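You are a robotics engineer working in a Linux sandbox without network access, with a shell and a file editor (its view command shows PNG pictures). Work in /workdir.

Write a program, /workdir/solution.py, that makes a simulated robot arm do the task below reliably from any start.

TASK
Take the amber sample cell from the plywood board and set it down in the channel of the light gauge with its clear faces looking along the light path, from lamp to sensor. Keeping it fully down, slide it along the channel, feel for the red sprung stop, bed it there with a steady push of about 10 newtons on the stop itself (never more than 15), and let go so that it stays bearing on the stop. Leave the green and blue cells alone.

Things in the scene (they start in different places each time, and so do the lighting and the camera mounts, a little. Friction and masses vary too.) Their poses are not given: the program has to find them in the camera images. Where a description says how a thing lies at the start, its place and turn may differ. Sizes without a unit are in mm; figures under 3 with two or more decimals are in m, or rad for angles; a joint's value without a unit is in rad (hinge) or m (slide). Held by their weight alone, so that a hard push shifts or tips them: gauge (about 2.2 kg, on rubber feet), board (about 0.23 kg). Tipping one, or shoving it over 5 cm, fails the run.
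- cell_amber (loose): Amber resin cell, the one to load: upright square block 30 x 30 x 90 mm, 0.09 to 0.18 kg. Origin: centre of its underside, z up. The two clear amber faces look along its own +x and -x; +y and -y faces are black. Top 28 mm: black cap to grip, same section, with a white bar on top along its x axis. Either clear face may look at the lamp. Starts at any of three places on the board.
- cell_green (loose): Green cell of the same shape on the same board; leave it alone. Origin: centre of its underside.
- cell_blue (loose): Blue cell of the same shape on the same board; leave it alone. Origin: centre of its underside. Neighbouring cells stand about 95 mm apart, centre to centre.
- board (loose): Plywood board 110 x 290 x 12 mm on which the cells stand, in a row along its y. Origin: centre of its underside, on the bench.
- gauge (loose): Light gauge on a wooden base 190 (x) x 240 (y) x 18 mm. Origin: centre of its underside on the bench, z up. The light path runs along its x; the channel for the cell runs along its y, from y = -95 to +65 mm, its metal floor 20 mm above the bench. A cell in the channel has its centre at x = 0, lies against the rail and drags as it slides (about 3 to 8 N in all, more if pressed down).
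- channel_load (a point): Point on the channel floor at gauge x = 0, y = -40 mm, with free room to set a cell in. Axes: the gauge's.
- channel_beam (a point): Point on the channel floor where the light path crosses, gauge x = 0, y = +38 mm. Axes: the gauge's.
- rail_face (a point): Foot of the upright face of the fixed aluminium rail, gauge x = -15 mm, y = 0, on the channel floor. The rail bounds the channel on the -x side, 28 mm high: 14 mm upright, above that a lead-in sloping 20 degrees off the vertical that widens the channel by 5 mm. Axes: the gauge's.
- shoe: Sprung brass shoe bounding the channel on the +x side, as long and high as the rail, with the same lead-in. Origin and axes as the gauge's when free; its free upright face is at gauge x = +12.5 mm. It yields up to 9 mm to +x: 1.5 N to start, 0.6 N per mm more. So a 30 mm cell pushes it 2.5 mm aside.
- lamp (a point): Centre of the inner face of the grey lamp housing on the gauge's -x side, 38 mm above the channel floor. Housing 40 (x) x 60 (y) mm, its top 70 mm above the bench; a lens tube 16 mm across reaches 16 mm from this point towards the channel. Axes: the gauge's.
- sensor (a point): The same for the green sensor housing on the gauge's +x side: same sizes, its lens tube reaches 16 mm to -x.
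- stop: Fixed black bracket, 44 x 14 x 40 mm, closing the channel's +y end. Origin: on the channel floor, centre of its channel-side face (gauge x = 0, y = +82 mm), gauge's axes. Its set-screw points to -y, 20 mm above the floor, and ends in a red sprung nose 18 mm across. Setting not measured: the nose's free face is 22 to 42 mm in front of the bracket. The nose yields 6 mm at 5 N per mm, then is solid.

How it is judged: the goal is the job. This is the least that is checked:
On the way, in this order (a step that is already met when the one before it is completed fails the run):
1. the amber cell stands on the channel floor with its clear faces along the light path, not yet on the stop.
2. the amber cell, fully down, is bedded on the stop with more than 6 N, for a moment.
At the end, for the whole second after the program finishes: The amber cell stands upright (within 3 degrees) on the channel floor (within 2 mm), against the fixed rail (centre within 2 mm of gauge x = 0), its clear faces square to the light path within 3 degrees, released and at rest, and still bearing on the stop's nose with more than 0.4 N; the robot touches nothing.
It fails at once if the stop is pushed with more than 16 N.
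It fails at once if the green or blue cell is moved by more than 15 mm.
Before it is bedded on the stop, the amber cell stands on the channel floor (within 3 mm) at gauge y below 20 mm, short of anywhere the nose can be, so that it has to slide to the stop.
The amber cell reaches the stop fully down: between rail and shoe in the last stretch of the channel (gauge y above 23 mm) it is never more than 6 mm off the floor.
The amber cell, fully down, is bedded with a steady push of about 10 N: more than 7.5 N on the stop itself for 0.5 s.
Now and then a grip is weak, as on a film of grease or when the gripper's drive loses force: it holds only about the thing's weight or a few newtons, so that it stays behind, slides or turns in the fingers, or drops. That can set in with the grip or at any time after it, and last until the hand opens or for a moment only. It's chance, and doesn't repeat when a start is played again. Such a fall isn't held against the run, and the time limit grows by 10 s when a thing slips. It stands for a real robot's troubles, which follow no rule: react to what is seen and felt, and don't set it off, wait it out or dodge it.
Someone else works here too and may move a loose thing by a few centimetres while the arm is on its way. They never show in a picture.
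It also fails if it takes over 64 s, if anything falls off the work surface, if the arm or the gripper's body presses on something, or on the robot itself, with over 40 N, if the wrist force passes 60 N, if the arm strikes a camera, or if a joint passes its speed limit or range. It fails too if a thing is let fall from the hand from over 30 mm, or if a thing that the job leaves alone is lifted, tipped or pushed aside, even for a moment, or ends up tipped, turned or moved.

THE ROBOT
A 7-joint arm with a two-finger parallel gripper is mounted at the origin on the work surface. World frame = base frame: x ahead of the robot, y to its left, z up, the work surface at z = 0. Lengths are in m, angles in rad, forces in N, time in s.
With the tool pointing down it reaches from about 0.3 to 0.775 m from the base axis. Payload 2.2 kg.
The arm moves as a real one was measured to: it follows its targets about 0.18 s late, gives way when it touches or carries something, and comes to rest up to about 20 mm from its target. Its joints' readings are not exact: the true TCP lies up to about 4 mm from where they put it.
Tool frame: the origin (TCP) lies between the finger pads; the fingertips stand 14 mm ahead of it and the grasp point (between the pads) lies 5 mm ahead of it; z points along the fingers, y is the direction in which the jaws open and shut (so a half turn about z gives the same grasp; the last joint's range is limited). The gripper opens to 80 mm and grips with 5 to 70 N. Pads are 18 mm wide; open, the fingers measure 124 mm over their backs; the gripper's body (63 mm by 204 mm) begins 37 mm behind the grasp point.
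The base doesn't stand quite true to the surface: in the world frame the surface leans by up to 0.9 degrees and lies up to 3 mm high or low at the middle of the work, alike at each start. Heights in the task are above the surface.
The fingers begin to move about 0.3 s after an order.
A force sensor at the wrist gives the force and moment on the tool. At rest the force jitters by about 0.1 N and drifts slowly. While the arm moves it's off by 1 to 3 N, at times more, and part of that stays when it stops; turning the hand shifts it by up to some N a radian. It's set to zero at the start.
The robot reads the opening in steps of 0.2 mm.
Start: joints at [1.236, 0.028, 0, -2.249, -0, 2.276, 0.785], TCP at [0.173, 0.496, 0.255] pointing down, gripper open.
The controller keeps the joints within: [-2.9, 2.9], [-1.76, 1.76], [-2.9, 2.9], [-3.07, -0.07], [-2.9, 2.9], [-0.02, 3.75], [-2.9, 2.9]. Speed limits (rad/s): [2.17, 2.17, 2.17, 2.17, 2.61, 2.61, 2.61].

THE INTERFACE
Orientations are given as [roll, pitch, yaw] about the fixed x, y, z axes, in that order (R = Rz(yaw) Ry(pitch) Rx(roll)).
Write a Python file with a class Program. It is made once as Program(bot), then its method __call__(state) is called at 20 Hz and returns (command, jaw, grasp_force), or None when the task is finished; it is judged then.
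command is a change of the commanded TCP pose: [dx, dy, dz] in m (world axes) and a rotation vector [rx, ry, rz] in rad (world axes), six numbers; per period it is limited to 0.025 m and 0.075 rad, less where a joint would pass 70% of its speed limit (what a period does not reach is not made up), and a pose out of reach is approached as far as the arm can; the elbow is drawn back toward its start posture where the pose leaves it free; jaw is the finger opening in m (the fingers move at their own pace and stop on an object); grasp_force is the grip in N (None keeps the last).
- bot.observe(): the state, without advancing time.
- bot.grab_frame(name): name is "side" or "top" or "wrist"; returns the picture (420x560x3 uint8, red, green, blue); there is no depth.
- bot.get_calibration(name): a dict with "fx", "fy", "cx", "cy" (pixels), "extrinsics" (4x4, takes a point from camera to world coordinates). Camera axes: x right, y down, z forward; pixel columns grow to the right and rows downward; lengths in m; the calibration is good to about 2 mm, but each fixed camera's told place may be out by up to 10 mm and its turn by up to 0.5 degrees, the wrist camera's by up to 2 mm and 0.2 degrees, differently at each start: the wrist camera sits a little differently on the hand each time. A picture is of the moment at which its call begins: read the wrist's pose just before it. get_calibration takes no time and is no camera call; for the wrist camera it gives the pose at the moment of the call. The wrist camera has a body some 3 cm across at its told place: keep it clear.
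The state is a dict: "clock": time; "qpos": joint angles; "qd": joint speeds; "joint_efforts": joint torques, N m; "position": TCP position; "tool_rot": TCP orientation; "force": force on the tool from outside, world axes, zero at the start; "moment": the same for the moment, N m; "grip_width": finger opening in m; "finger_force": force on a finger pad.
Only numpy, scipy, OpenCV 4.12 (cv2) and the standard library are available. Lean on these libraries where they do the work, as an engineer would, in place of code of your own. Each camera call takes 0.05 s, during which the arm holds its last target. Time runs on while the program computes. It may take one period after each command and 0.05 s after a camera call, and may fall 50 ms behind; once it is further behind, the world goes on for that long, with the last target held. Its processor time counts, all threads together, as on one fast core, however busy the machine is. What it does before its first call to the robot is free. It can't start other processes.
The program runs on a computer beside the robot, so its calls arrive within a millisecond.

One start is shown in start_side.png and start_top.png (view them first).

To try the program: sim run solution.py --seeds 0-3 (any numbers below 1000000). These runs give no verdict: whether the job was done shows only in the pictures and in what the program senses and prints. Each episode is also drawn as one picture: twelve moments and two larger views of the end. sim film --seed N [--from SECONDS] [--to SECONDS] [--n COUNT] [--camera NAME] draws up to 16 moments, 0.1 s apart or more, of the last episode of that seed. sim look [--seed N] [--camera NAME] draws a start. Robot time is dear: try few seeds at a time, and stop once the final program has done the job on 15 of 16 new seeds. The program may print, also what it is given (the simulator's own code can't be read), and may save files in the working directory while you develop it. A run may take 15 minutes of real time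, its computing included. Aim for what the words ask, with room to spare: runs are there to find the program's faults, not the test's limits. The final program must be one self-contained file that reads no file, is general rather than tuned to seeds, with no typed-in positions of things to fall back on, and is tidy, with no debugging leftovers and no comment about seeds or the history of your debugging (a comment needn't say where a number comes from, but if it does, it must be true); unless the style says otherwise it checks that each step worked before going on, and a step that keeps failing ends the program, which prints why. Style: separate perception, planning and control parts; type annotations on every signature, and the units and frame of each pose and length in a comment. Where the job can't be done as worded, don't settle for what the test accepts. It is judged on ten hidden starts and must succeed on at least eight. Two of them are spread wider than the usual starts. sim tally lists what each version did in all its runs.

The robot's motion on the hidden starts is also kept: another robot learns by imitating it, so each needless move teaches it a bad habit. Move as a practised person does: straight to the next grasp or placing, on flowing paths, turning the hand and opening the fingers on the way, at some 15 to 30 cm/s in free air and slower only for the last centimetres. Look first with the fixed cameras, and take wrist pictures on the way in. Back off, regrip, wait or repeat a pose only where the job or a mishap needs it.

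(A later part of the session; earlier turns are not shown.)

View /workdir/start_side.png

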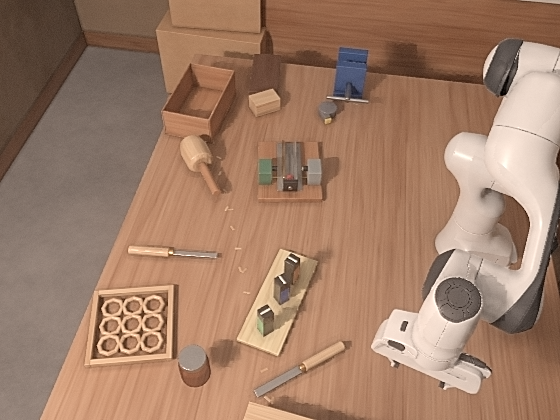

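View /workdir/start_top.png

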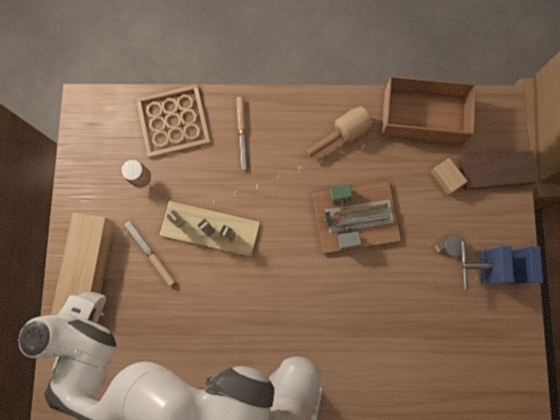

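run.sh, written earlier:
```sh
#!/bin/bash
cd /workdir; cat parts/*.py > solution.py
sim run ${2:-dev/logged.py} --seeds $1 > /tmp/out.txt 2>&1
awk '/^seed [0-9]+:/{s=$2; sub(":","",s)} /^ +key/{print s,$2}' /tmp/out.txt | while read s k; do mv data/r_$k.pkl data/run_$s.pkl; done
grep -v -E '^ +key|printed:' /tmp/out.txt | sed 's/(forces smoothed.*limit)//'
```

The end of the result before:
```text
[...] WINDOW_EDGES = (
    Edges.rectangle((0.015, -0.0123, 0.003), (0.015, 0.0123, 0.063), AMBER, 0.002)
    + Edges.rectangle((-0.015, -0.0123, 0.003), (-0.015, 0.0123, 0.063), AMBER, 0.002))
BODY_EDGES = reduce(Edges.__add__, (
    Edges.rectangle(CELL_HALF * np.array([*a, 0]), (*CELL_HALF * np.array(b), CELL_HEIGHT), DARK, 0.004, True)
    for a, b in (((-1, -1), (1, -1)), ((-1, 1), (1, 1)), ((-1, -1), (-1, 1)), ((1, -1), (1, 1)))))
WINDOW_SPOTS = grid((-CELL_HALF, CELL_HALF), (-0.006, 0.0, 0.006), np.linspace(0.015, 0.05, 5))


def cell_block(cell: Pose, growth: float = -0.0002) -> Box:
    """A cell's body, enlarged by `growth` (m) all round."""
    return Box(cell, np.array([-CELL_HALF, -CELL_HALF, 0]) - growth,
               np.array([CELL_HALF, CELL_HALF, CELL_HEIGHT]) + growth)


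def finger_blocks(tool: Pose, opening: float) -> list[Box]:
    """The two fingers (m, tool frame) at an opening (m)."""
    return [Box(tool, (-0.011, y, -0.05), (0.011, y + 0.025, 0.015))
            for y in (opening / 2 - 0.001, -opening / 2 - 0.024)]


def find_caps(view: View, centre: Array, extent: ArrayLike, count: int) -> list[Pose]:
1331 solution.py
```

```bash
cd /workdir && cat dev/run.sh && md5sum solution.py && dev/run.sh 100-107 solution.py; md5sum solution.py
```

```text
#!/bin/bash
cd /workdir; cat parts/*.py > solution.py
sim run ${2:-dev/logged.py} --seeds $1 > /tmp/out.txt 2>&1
awk '/^seed [0-9]+:/{s=$2; sub(":","",s)} /^ +key/{print s,$2}' /tmp/out.txt | while read s k; do mv data/r_$k.pkl data/run_$s.pkl; done
grep -v -E '^ +key|printed:' /tmp/out.txt | sed 's/(forces smoothed.*limit)//'
218b58fd74653fd99f2fc34887d4f8bf  solution.py
seed 100: ran (19.6 s)
  peaks : {'wrist_N': 13.46, 'joint_speed': 0.34}
    Pushing with 13.6 N; the sliding drag was 5.5 N.
    With the cell bedded, the nose is pressed in by 2.03 mm.
    With the cell released, the nose is pressed in by 0.59 mm.
    Done: the amber cell is bedded on the stop and released.
seed 101: ran (20.65 s)
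  peaks : {'wrist_N': 12.93, 'joint_speed': 0.36}
    Pushing with 12.9 N; the sliding drag was 4.6 N.
    With the cell bedded, the nose is pressed in by 2.04 mm.
    With the cell released, the nose is pressed in by 0.35 mm.
    Done: the amber cell is bedded on the stop and released.
seed 102: ran (19.25 s)
  peaks : {'wrist_N': 12.96, 'joint_speed': 0.42}; upsets: ['gauge was moved 26 mm at 6.1 s']
    Pushing with 12.6 N; the sliding drag was 3.9 N.
    With the cell bedded, the nose is pressed in by 1.96 mm.
    With the cell released, the nose is pressed in by 0.48 mm.
    Done: the amber cell is bedded on the stop and released.
seed 103: ran (19.4 s)
  peaks : {'wrist_N': 12.79, 'joint_speed': 0.39}; upsets: ['gauge was moved 18 mm at 6.2 s']
    Pushing with 12.4 N; the sliding drag was 4.3 N.
    With the cell bedded, the nose is pressed in by 2.07 mm.
    With the cell released, the nose is pressed in by 0.41 mm.
    Done: the amber cell is bedded on the stop and released.
seed 104: ran (19.6 s)
  peaks : {'wrist_N': 12.85, 'joint_speed': 0.27}
    Pushing with 12.5 N; the sliding drag was 3.7 N.
    With the cell bedded, the nose is pressed in by 2.11 mm.
    With the cell released, the nose is pressed in by 0.57 mm.
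    Done: the amber cell is bedded on the stop and released.
seed 105: ran (19.55 s)
  peaks : {'wrist_N': 13.74, 'joint_speed': 0.3}; upsets: ['gauge was moved 29 mm at 6.0 s']
    Pushing with 13.2 N; the sliding drag was 4.5 N.
    With the cell bedded, the nose is pressed in by 2.18 mm.
    With the cell released, the nose is pressed in by 0.56 mm.
    Done: the amber cell is bedded on the stop and released.
seed 106: ran (19.7 s)
  peaks : {'wrist_N': 13.38, 'joint_speed': 0.48}
    Pushing with 13.6 N; the sliding drag was 5.3 N.
    With the cell bedded, the nose is pressed in by 2.09 mm.
    With the cell released, the nose is pressed in by 0.48 mm.
    Done: the amber cell is bedded on the stop and released.
seed 107: ran (19.05 s)
  peaks : {'wrist_N': 13.33, 'joint_speed': 0.29}
    Pushing with 14.0 N; the sliding drag was 5.9 N.
    With the cell bedded, the nose is pressed in by 1.96 mm.
    With the cell released, the nose is pressed in by 0.39 mm.
    Done: the amber cell is bedded on the stop and released.
seed 100 drawn, picture: /workdir/pics/film_123_100.png
seed 101 drawn, picture: /workdir/pics/film_123_101.png
seed 102 drawn, picture: /workdir/pics/film_123_102.png
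seed 103 drawn, picture: /workdir/pics/film_123_103.png
seed 104 drawn, picture: /workdir/pics/film_123_104.png
seed 105 drawn, picture: /workdir/pics/film_123_105.png
seed 106 drawn, picture: /workdir/pics/film_123_106.png
seed 107 drawn, picture: /workdir/pics/film_123_107.png
8 run
218b58fd74653fd99f2fc34887d4f8bf  solution.py
```

```bash
cd /workdir && sim tally | tail -20; ls -t pics | head -5
```

View /workdir/pics/film_123_101.png

```text
version 1, dev/probe0.py: 2 runs, on seeds 0-1; peak wrist force 0 N, highest fall 0 mm, largest shift of a thing to be left alone 10 mm
version 2, dev/probe0.py: 64 runs, on seeds 0-23,40-79; peak wrist force 0 N, highest fall 0 mm, largest shift of a thing to be left alone 18 mm
version 3, dev/probe1.py: 1 runs, on seeds 0; peak wrist force 1 N, highest fall 0 mm, largest shift of a thing to be left alone 5 mm
version 4, dev/logged.py: 1 runs, on seeds 0; peak wrist force 15 N, highest fall 0 mm, largest shift of a thing to be left alone 5 mm
version 5, dev/logged.py: 10 runs, on seeds 0-5; peak wrist force 18 N, highest fall 0 mm, largest shift of a thing to be left alone 11 mm
version 6, dev/logged.py: 16 runs, on seeds 4-17; peak wrist force 14 N, highest fall 0 mm, largest shift of a thing to be left alone 15 mm
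version 7, dev/faulty.py: 3 runs, on seeds 18-20; peak wrist force 14 N, highest fall 0 mm, largest shift of a thing to be left alone 7 mm
version 8, dev/faulty.py: 5 runs, on seeds 18,21-24; peak wrist force 14 N, highest fall 69 mm, largest shift of a thing to be left alone 9 mm
version 9, dev/faulty.py: 4 runs, on seeds 7,22-23,25; peak wrist force 13 N, highest fall 100 mm, largest shift of a thing to be left alone 15 mm
version 10, dev/logged.py: 6 runs, on seeds 30-35; peak wrist force 14 N, highest fall 0 mm, largest shift of a thing to be left alone 8 mm
version 11, solution.py as it stands: 11 runs, on seeds 30,57,74,100-107; peak wrist force 14 N, highest fall 0 mm, largest shift of a thing to be left alone 11 mm
film_123_107.png
film_123_106.png
film_123_105.png
film_123_104.png
film_123_103.png
```

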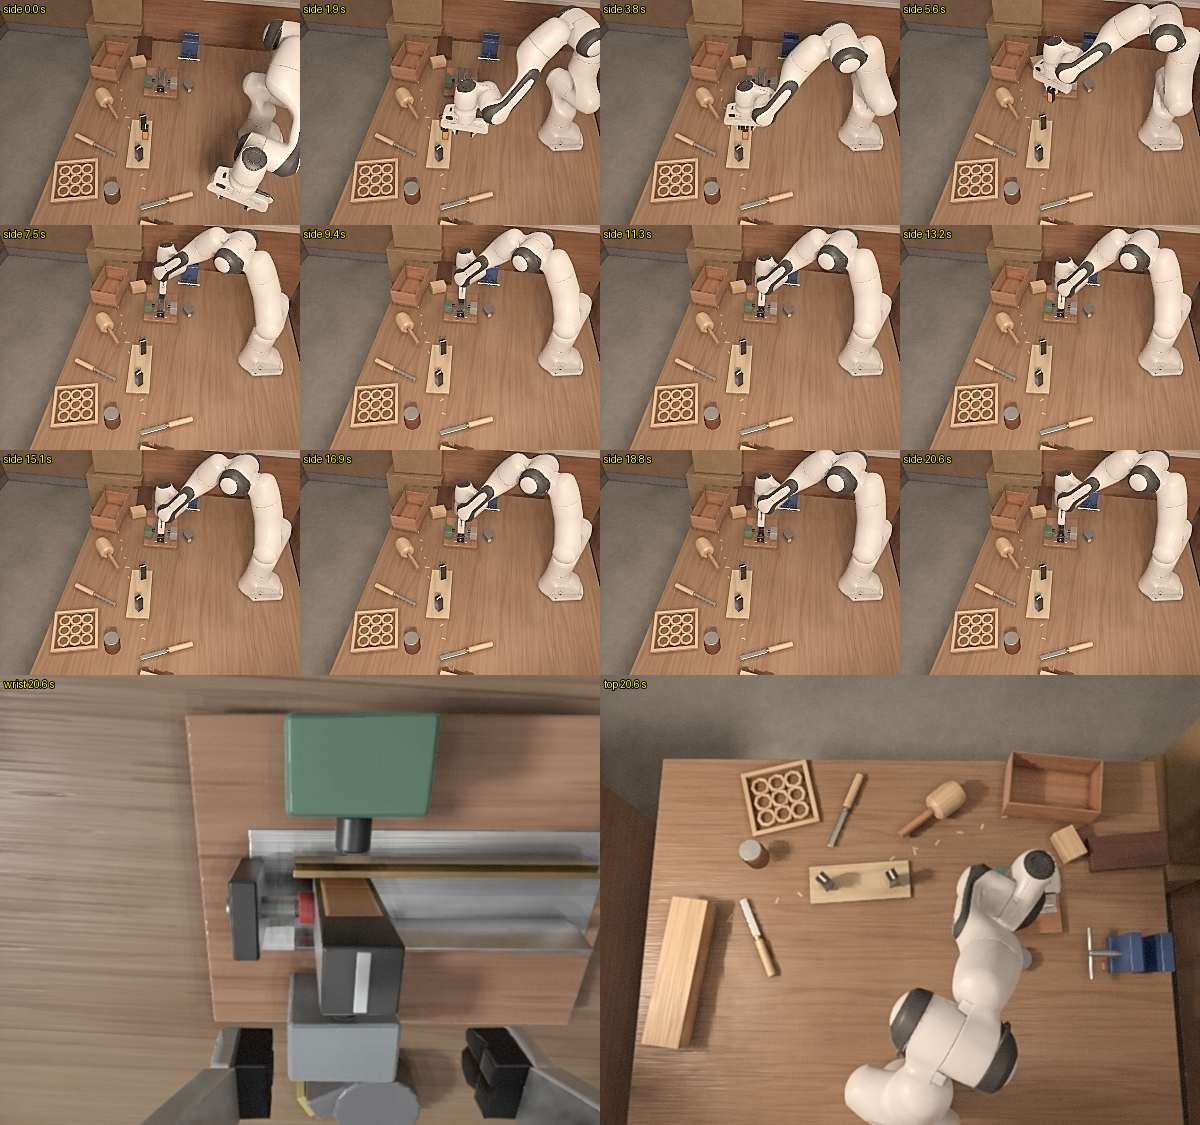

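```bash
cd /workdir && dev/run.sh 108-115 solution.py; md5sum solution.py; sim tally | tail -1
```

```text
seed 108: ran (19.35 s)
  peaks : {'wrist_N': 14.53, 'joint_speed': 0.37}; upsets: ['gauge was moved 27 mm at 5.3 s']
    Pushing with 14.4 N; the sliding drag was 6.0 N.
    With the cell bedded, the nose is pressed in by 2.20 mm.
    With the cell released, the nose is pressed in by 0.45 mm.
    Done: the amber cell is bedded on the stop and released.
seed 109: ran (20.45 s)
  peaks : {'wrist_N': 13.66, 'joint_speed': 0.33}
    Pushing with 14.0 N; the sliding drag was 5.8 N.
    With the cell bedded, the nose is pressed in by 2.17 mm.
    With the cell released, the nose is pressed in by 0.76 mm.
    Done: the amber cell is bedded on the stop and released.
seed 110: ran (20.3 s)
  peaks : {'wrist_N': 13.61, 'joint_speed': 0.29}
    Pushing with 13.7 N; the sliding drag was 5.3 N.
    With the cell bedded, the nose is pressed in by 1.98 mm.
    With the cell released, the nose is pressed in by 0.36 mm.
    Done: the amber cell is bedded on the stop and released.
seed 111: ran (19.8 s)
  peaks : {'wrist_N': 13.53, 'joint_speed': 0.27}
    Pushing with 13.2 N; the sliding drag was 5.2 N.
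    With the cell bedded, the nose is pressed in by 2.13 mm.
    With the cell released, the nose is pressed in by 0.43 mm.
    Done: the amber cell is bedded on the stop and released.
seed 112: ran (20.55 s)
  peaks : {'wrist_N': 13.49, 'joint_speed': 0.33}
    Pushing with 13.9 N; the sliding drag was 5.5 N.
    With the cell bedded, the nose is pressed in by 1.98 mm.
    With the cell released, the nose is pressed in by 0.58 mm.
    Done: the amber cell is bedded on the stop and released.
seed 113: ran (18.9 s)
  peaks : {'wrist_N': 12.71, 'joint_speed': 0.37}
    Pushing with 12.8 N; the sliding drag was 4.1 N.
    With the cell bedded, the nose is pressed in by 2.07 mm.
    With the cell released, the nose is pressed in by 0.51 mm.
    Done: the amber cell is bedded on the stop and released.
seed 114: ran (18.95 s)
  peaks : {'wrist_N': 12.92, 'joint_speed': 0.53}
    Pushing with 12.7 N; the sliding drag was 4.3 N.
    With the cell bedded, the nose is pressed in by 2.13 mm.
    With the cell released, the nose is pressed in by 0.52 mm.
    Done: the amber cell is bedded on the stop and released.
seed 115: ran (19.75 s)
  peaks : {'wrist_N': 13.48, 'joint_speed': 0.47}
    Pushing with 13.4 N; the sliding drag was 4.8 N.
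    With the cell bedded, the nose is pressed in by 1.78 mm.
    With the cell released, the nose is pressed in by 0.36 mm.
    Done: the amber cell is bedded on the stop and released.
seed 108 drawn, picture: /workdir/pics/film_131_108.png
seed 109 drawn, picture: /workdir/pics/film_131_109.png
seed 110 drawn, picture: /workdir/pics/film_131_110.png
seed 111 drawn, picture: /workdir/pics/film_131_111.png
seed 112 drawn, picture: /workdir/pics/film_131_112.png
seed 113 drawn, picture: /workdir/pics/film_131_113.png
seed 114 drawn, picture: /workdir/pics/film_131_114.png
seed 115 drawn, picture: /workdir/pics/film_131_115.png
8 run
218b58fd74653fd99f2fc34887d4f8bf  solution.py
version 11, solution.py as it stands: 19 runs, on seeds 30,57,74,100-115; peak wrist force 14 N, highest fall 0 mm, largest shift of a thing to be left alone 11 mm
```

```bash
cd /workdir && python3 -c "
import cv2,numpy as np
W=[];T=[]
for s in range(100,116):
    im=cv2.imread(f'pics/film_{123 if s<108 else 131}_{s}.png')
    w=cv2.resize(im[675:,:600],(400,300),interpolation=cv2.INTER_AREA);t=cv2.resize(im[675:,600:],(400,300),interpolation=cv2.INTER_AREA)
    for a in (w,t): cv2.putText(a,str(s),(340,20),0,0.7,(0,255,255),2)
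    W.append(w);T.append(t)
for n,L in (('endw',W),('endt',T)):
    cv2.imwrite(f'pics/{n}.png',np.vstack([np.hstack(L[i:i+4]) for i in range(0,16,4)]))
"; grep -n -i -E 'seed|debug|open\(|pickle|imwrite|TODO' solution.py; grep -n -E '^(import|from) ' solution.py
```

View /workdir/pics/endw.png

View /workdir/pics/endt.png

```text
987:    def open(self, opening: float) -> Steps:
1258:        yield from arm.open(WIDE_OPENING)
1278:        yield from arm.open(min(plan_opening(arm.tool, scene.others), 0.046))
1289:            yield from arm.open(plan_opening(arm.tool, scene.others))
1330:        yield from arm.open(WIDE_OPENING)
7:from __future__ import annotations
9:from collections import deque
10:from collections.abc import Callable, Generator, Sequence
11:from dataclasses import dataclass
12:from functools import cached_property, reduce
13:from itertools import combinations, permutations, product
14:from typing import Any
16:import cv2
17:import numpy as np
18:from numpy.typing import ArrayLike
19:from scipy.ndimage import gaussian_filter1d
20:from scipy.spatial.transform import Rotation
```

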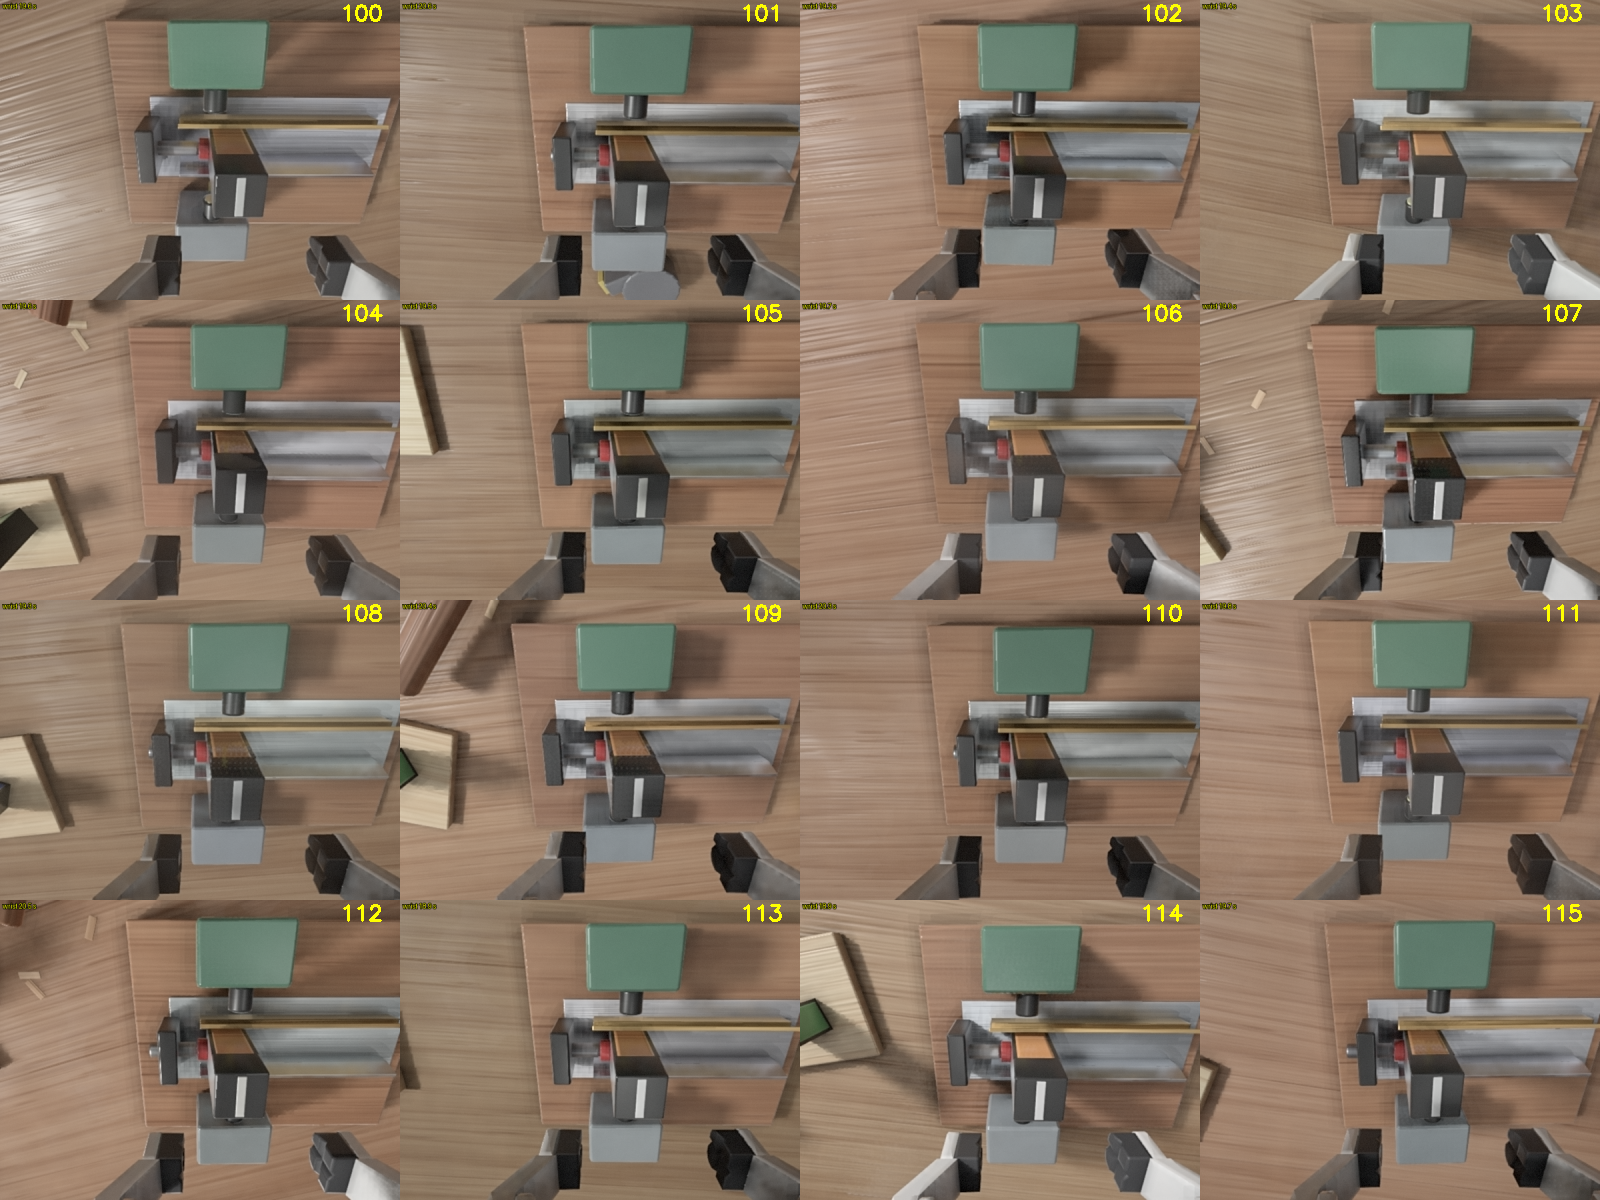

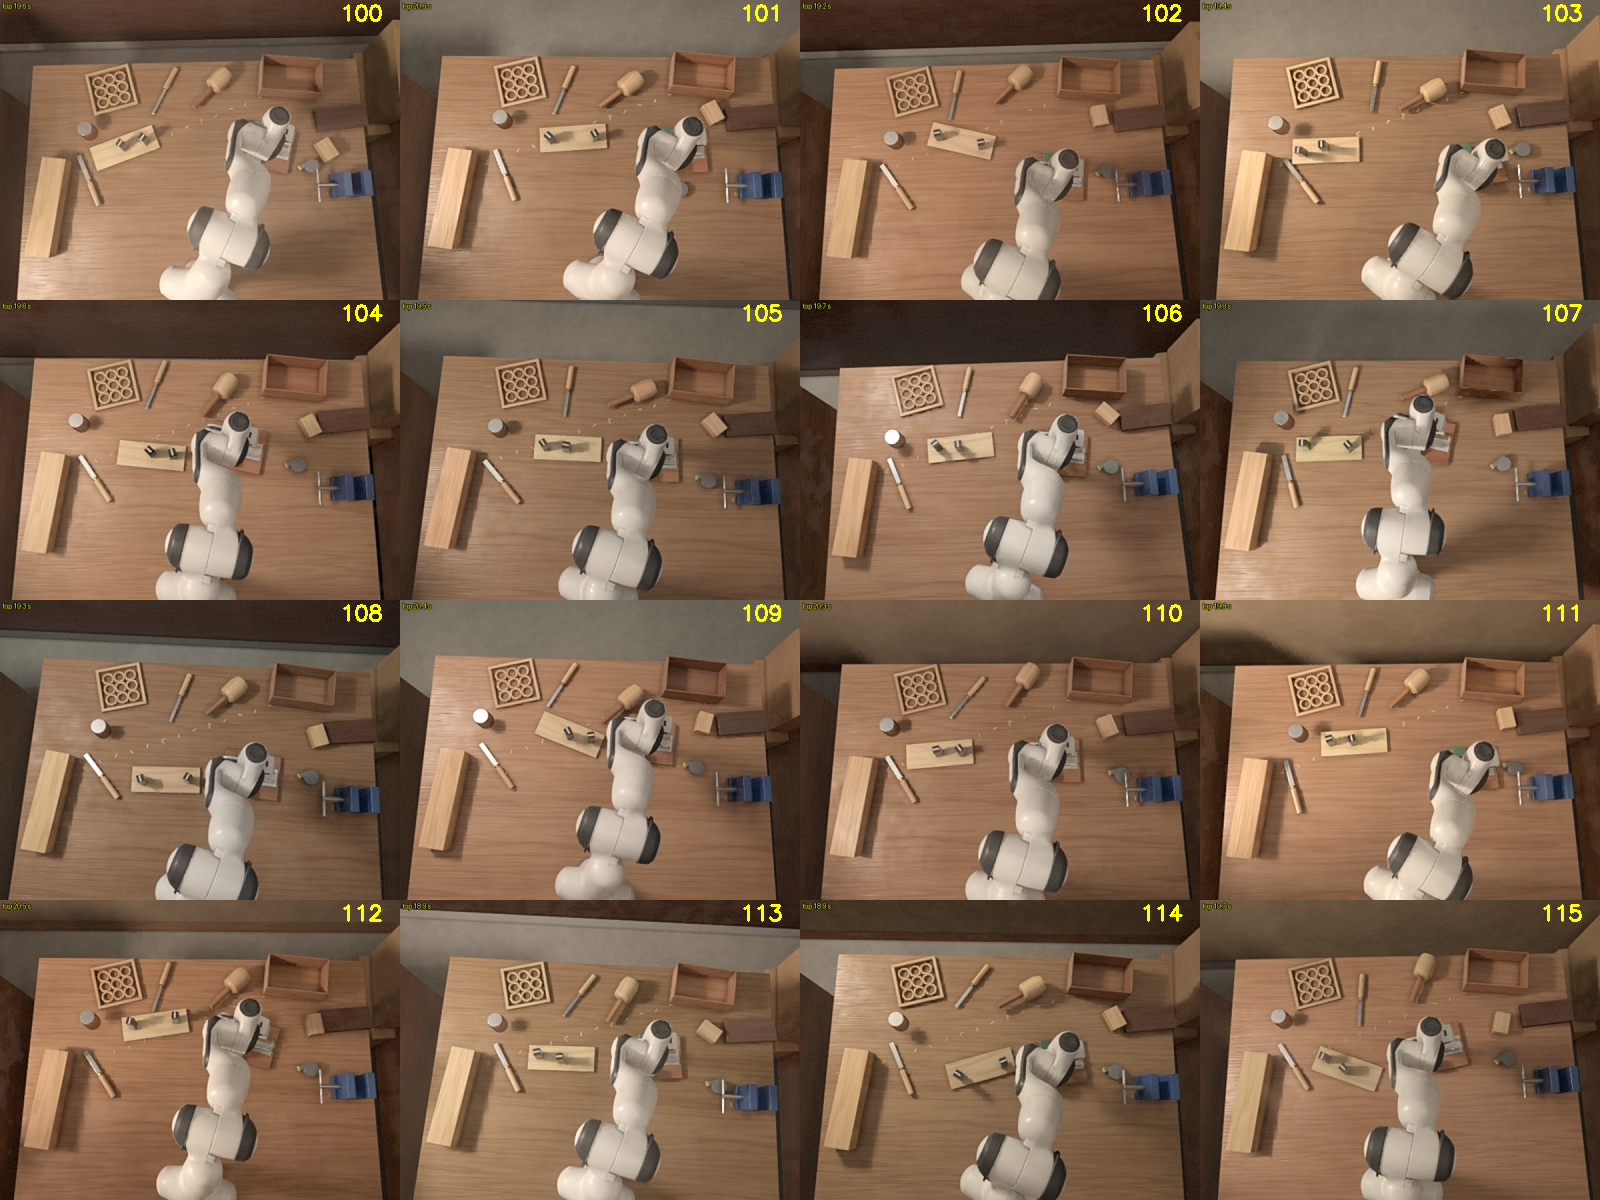

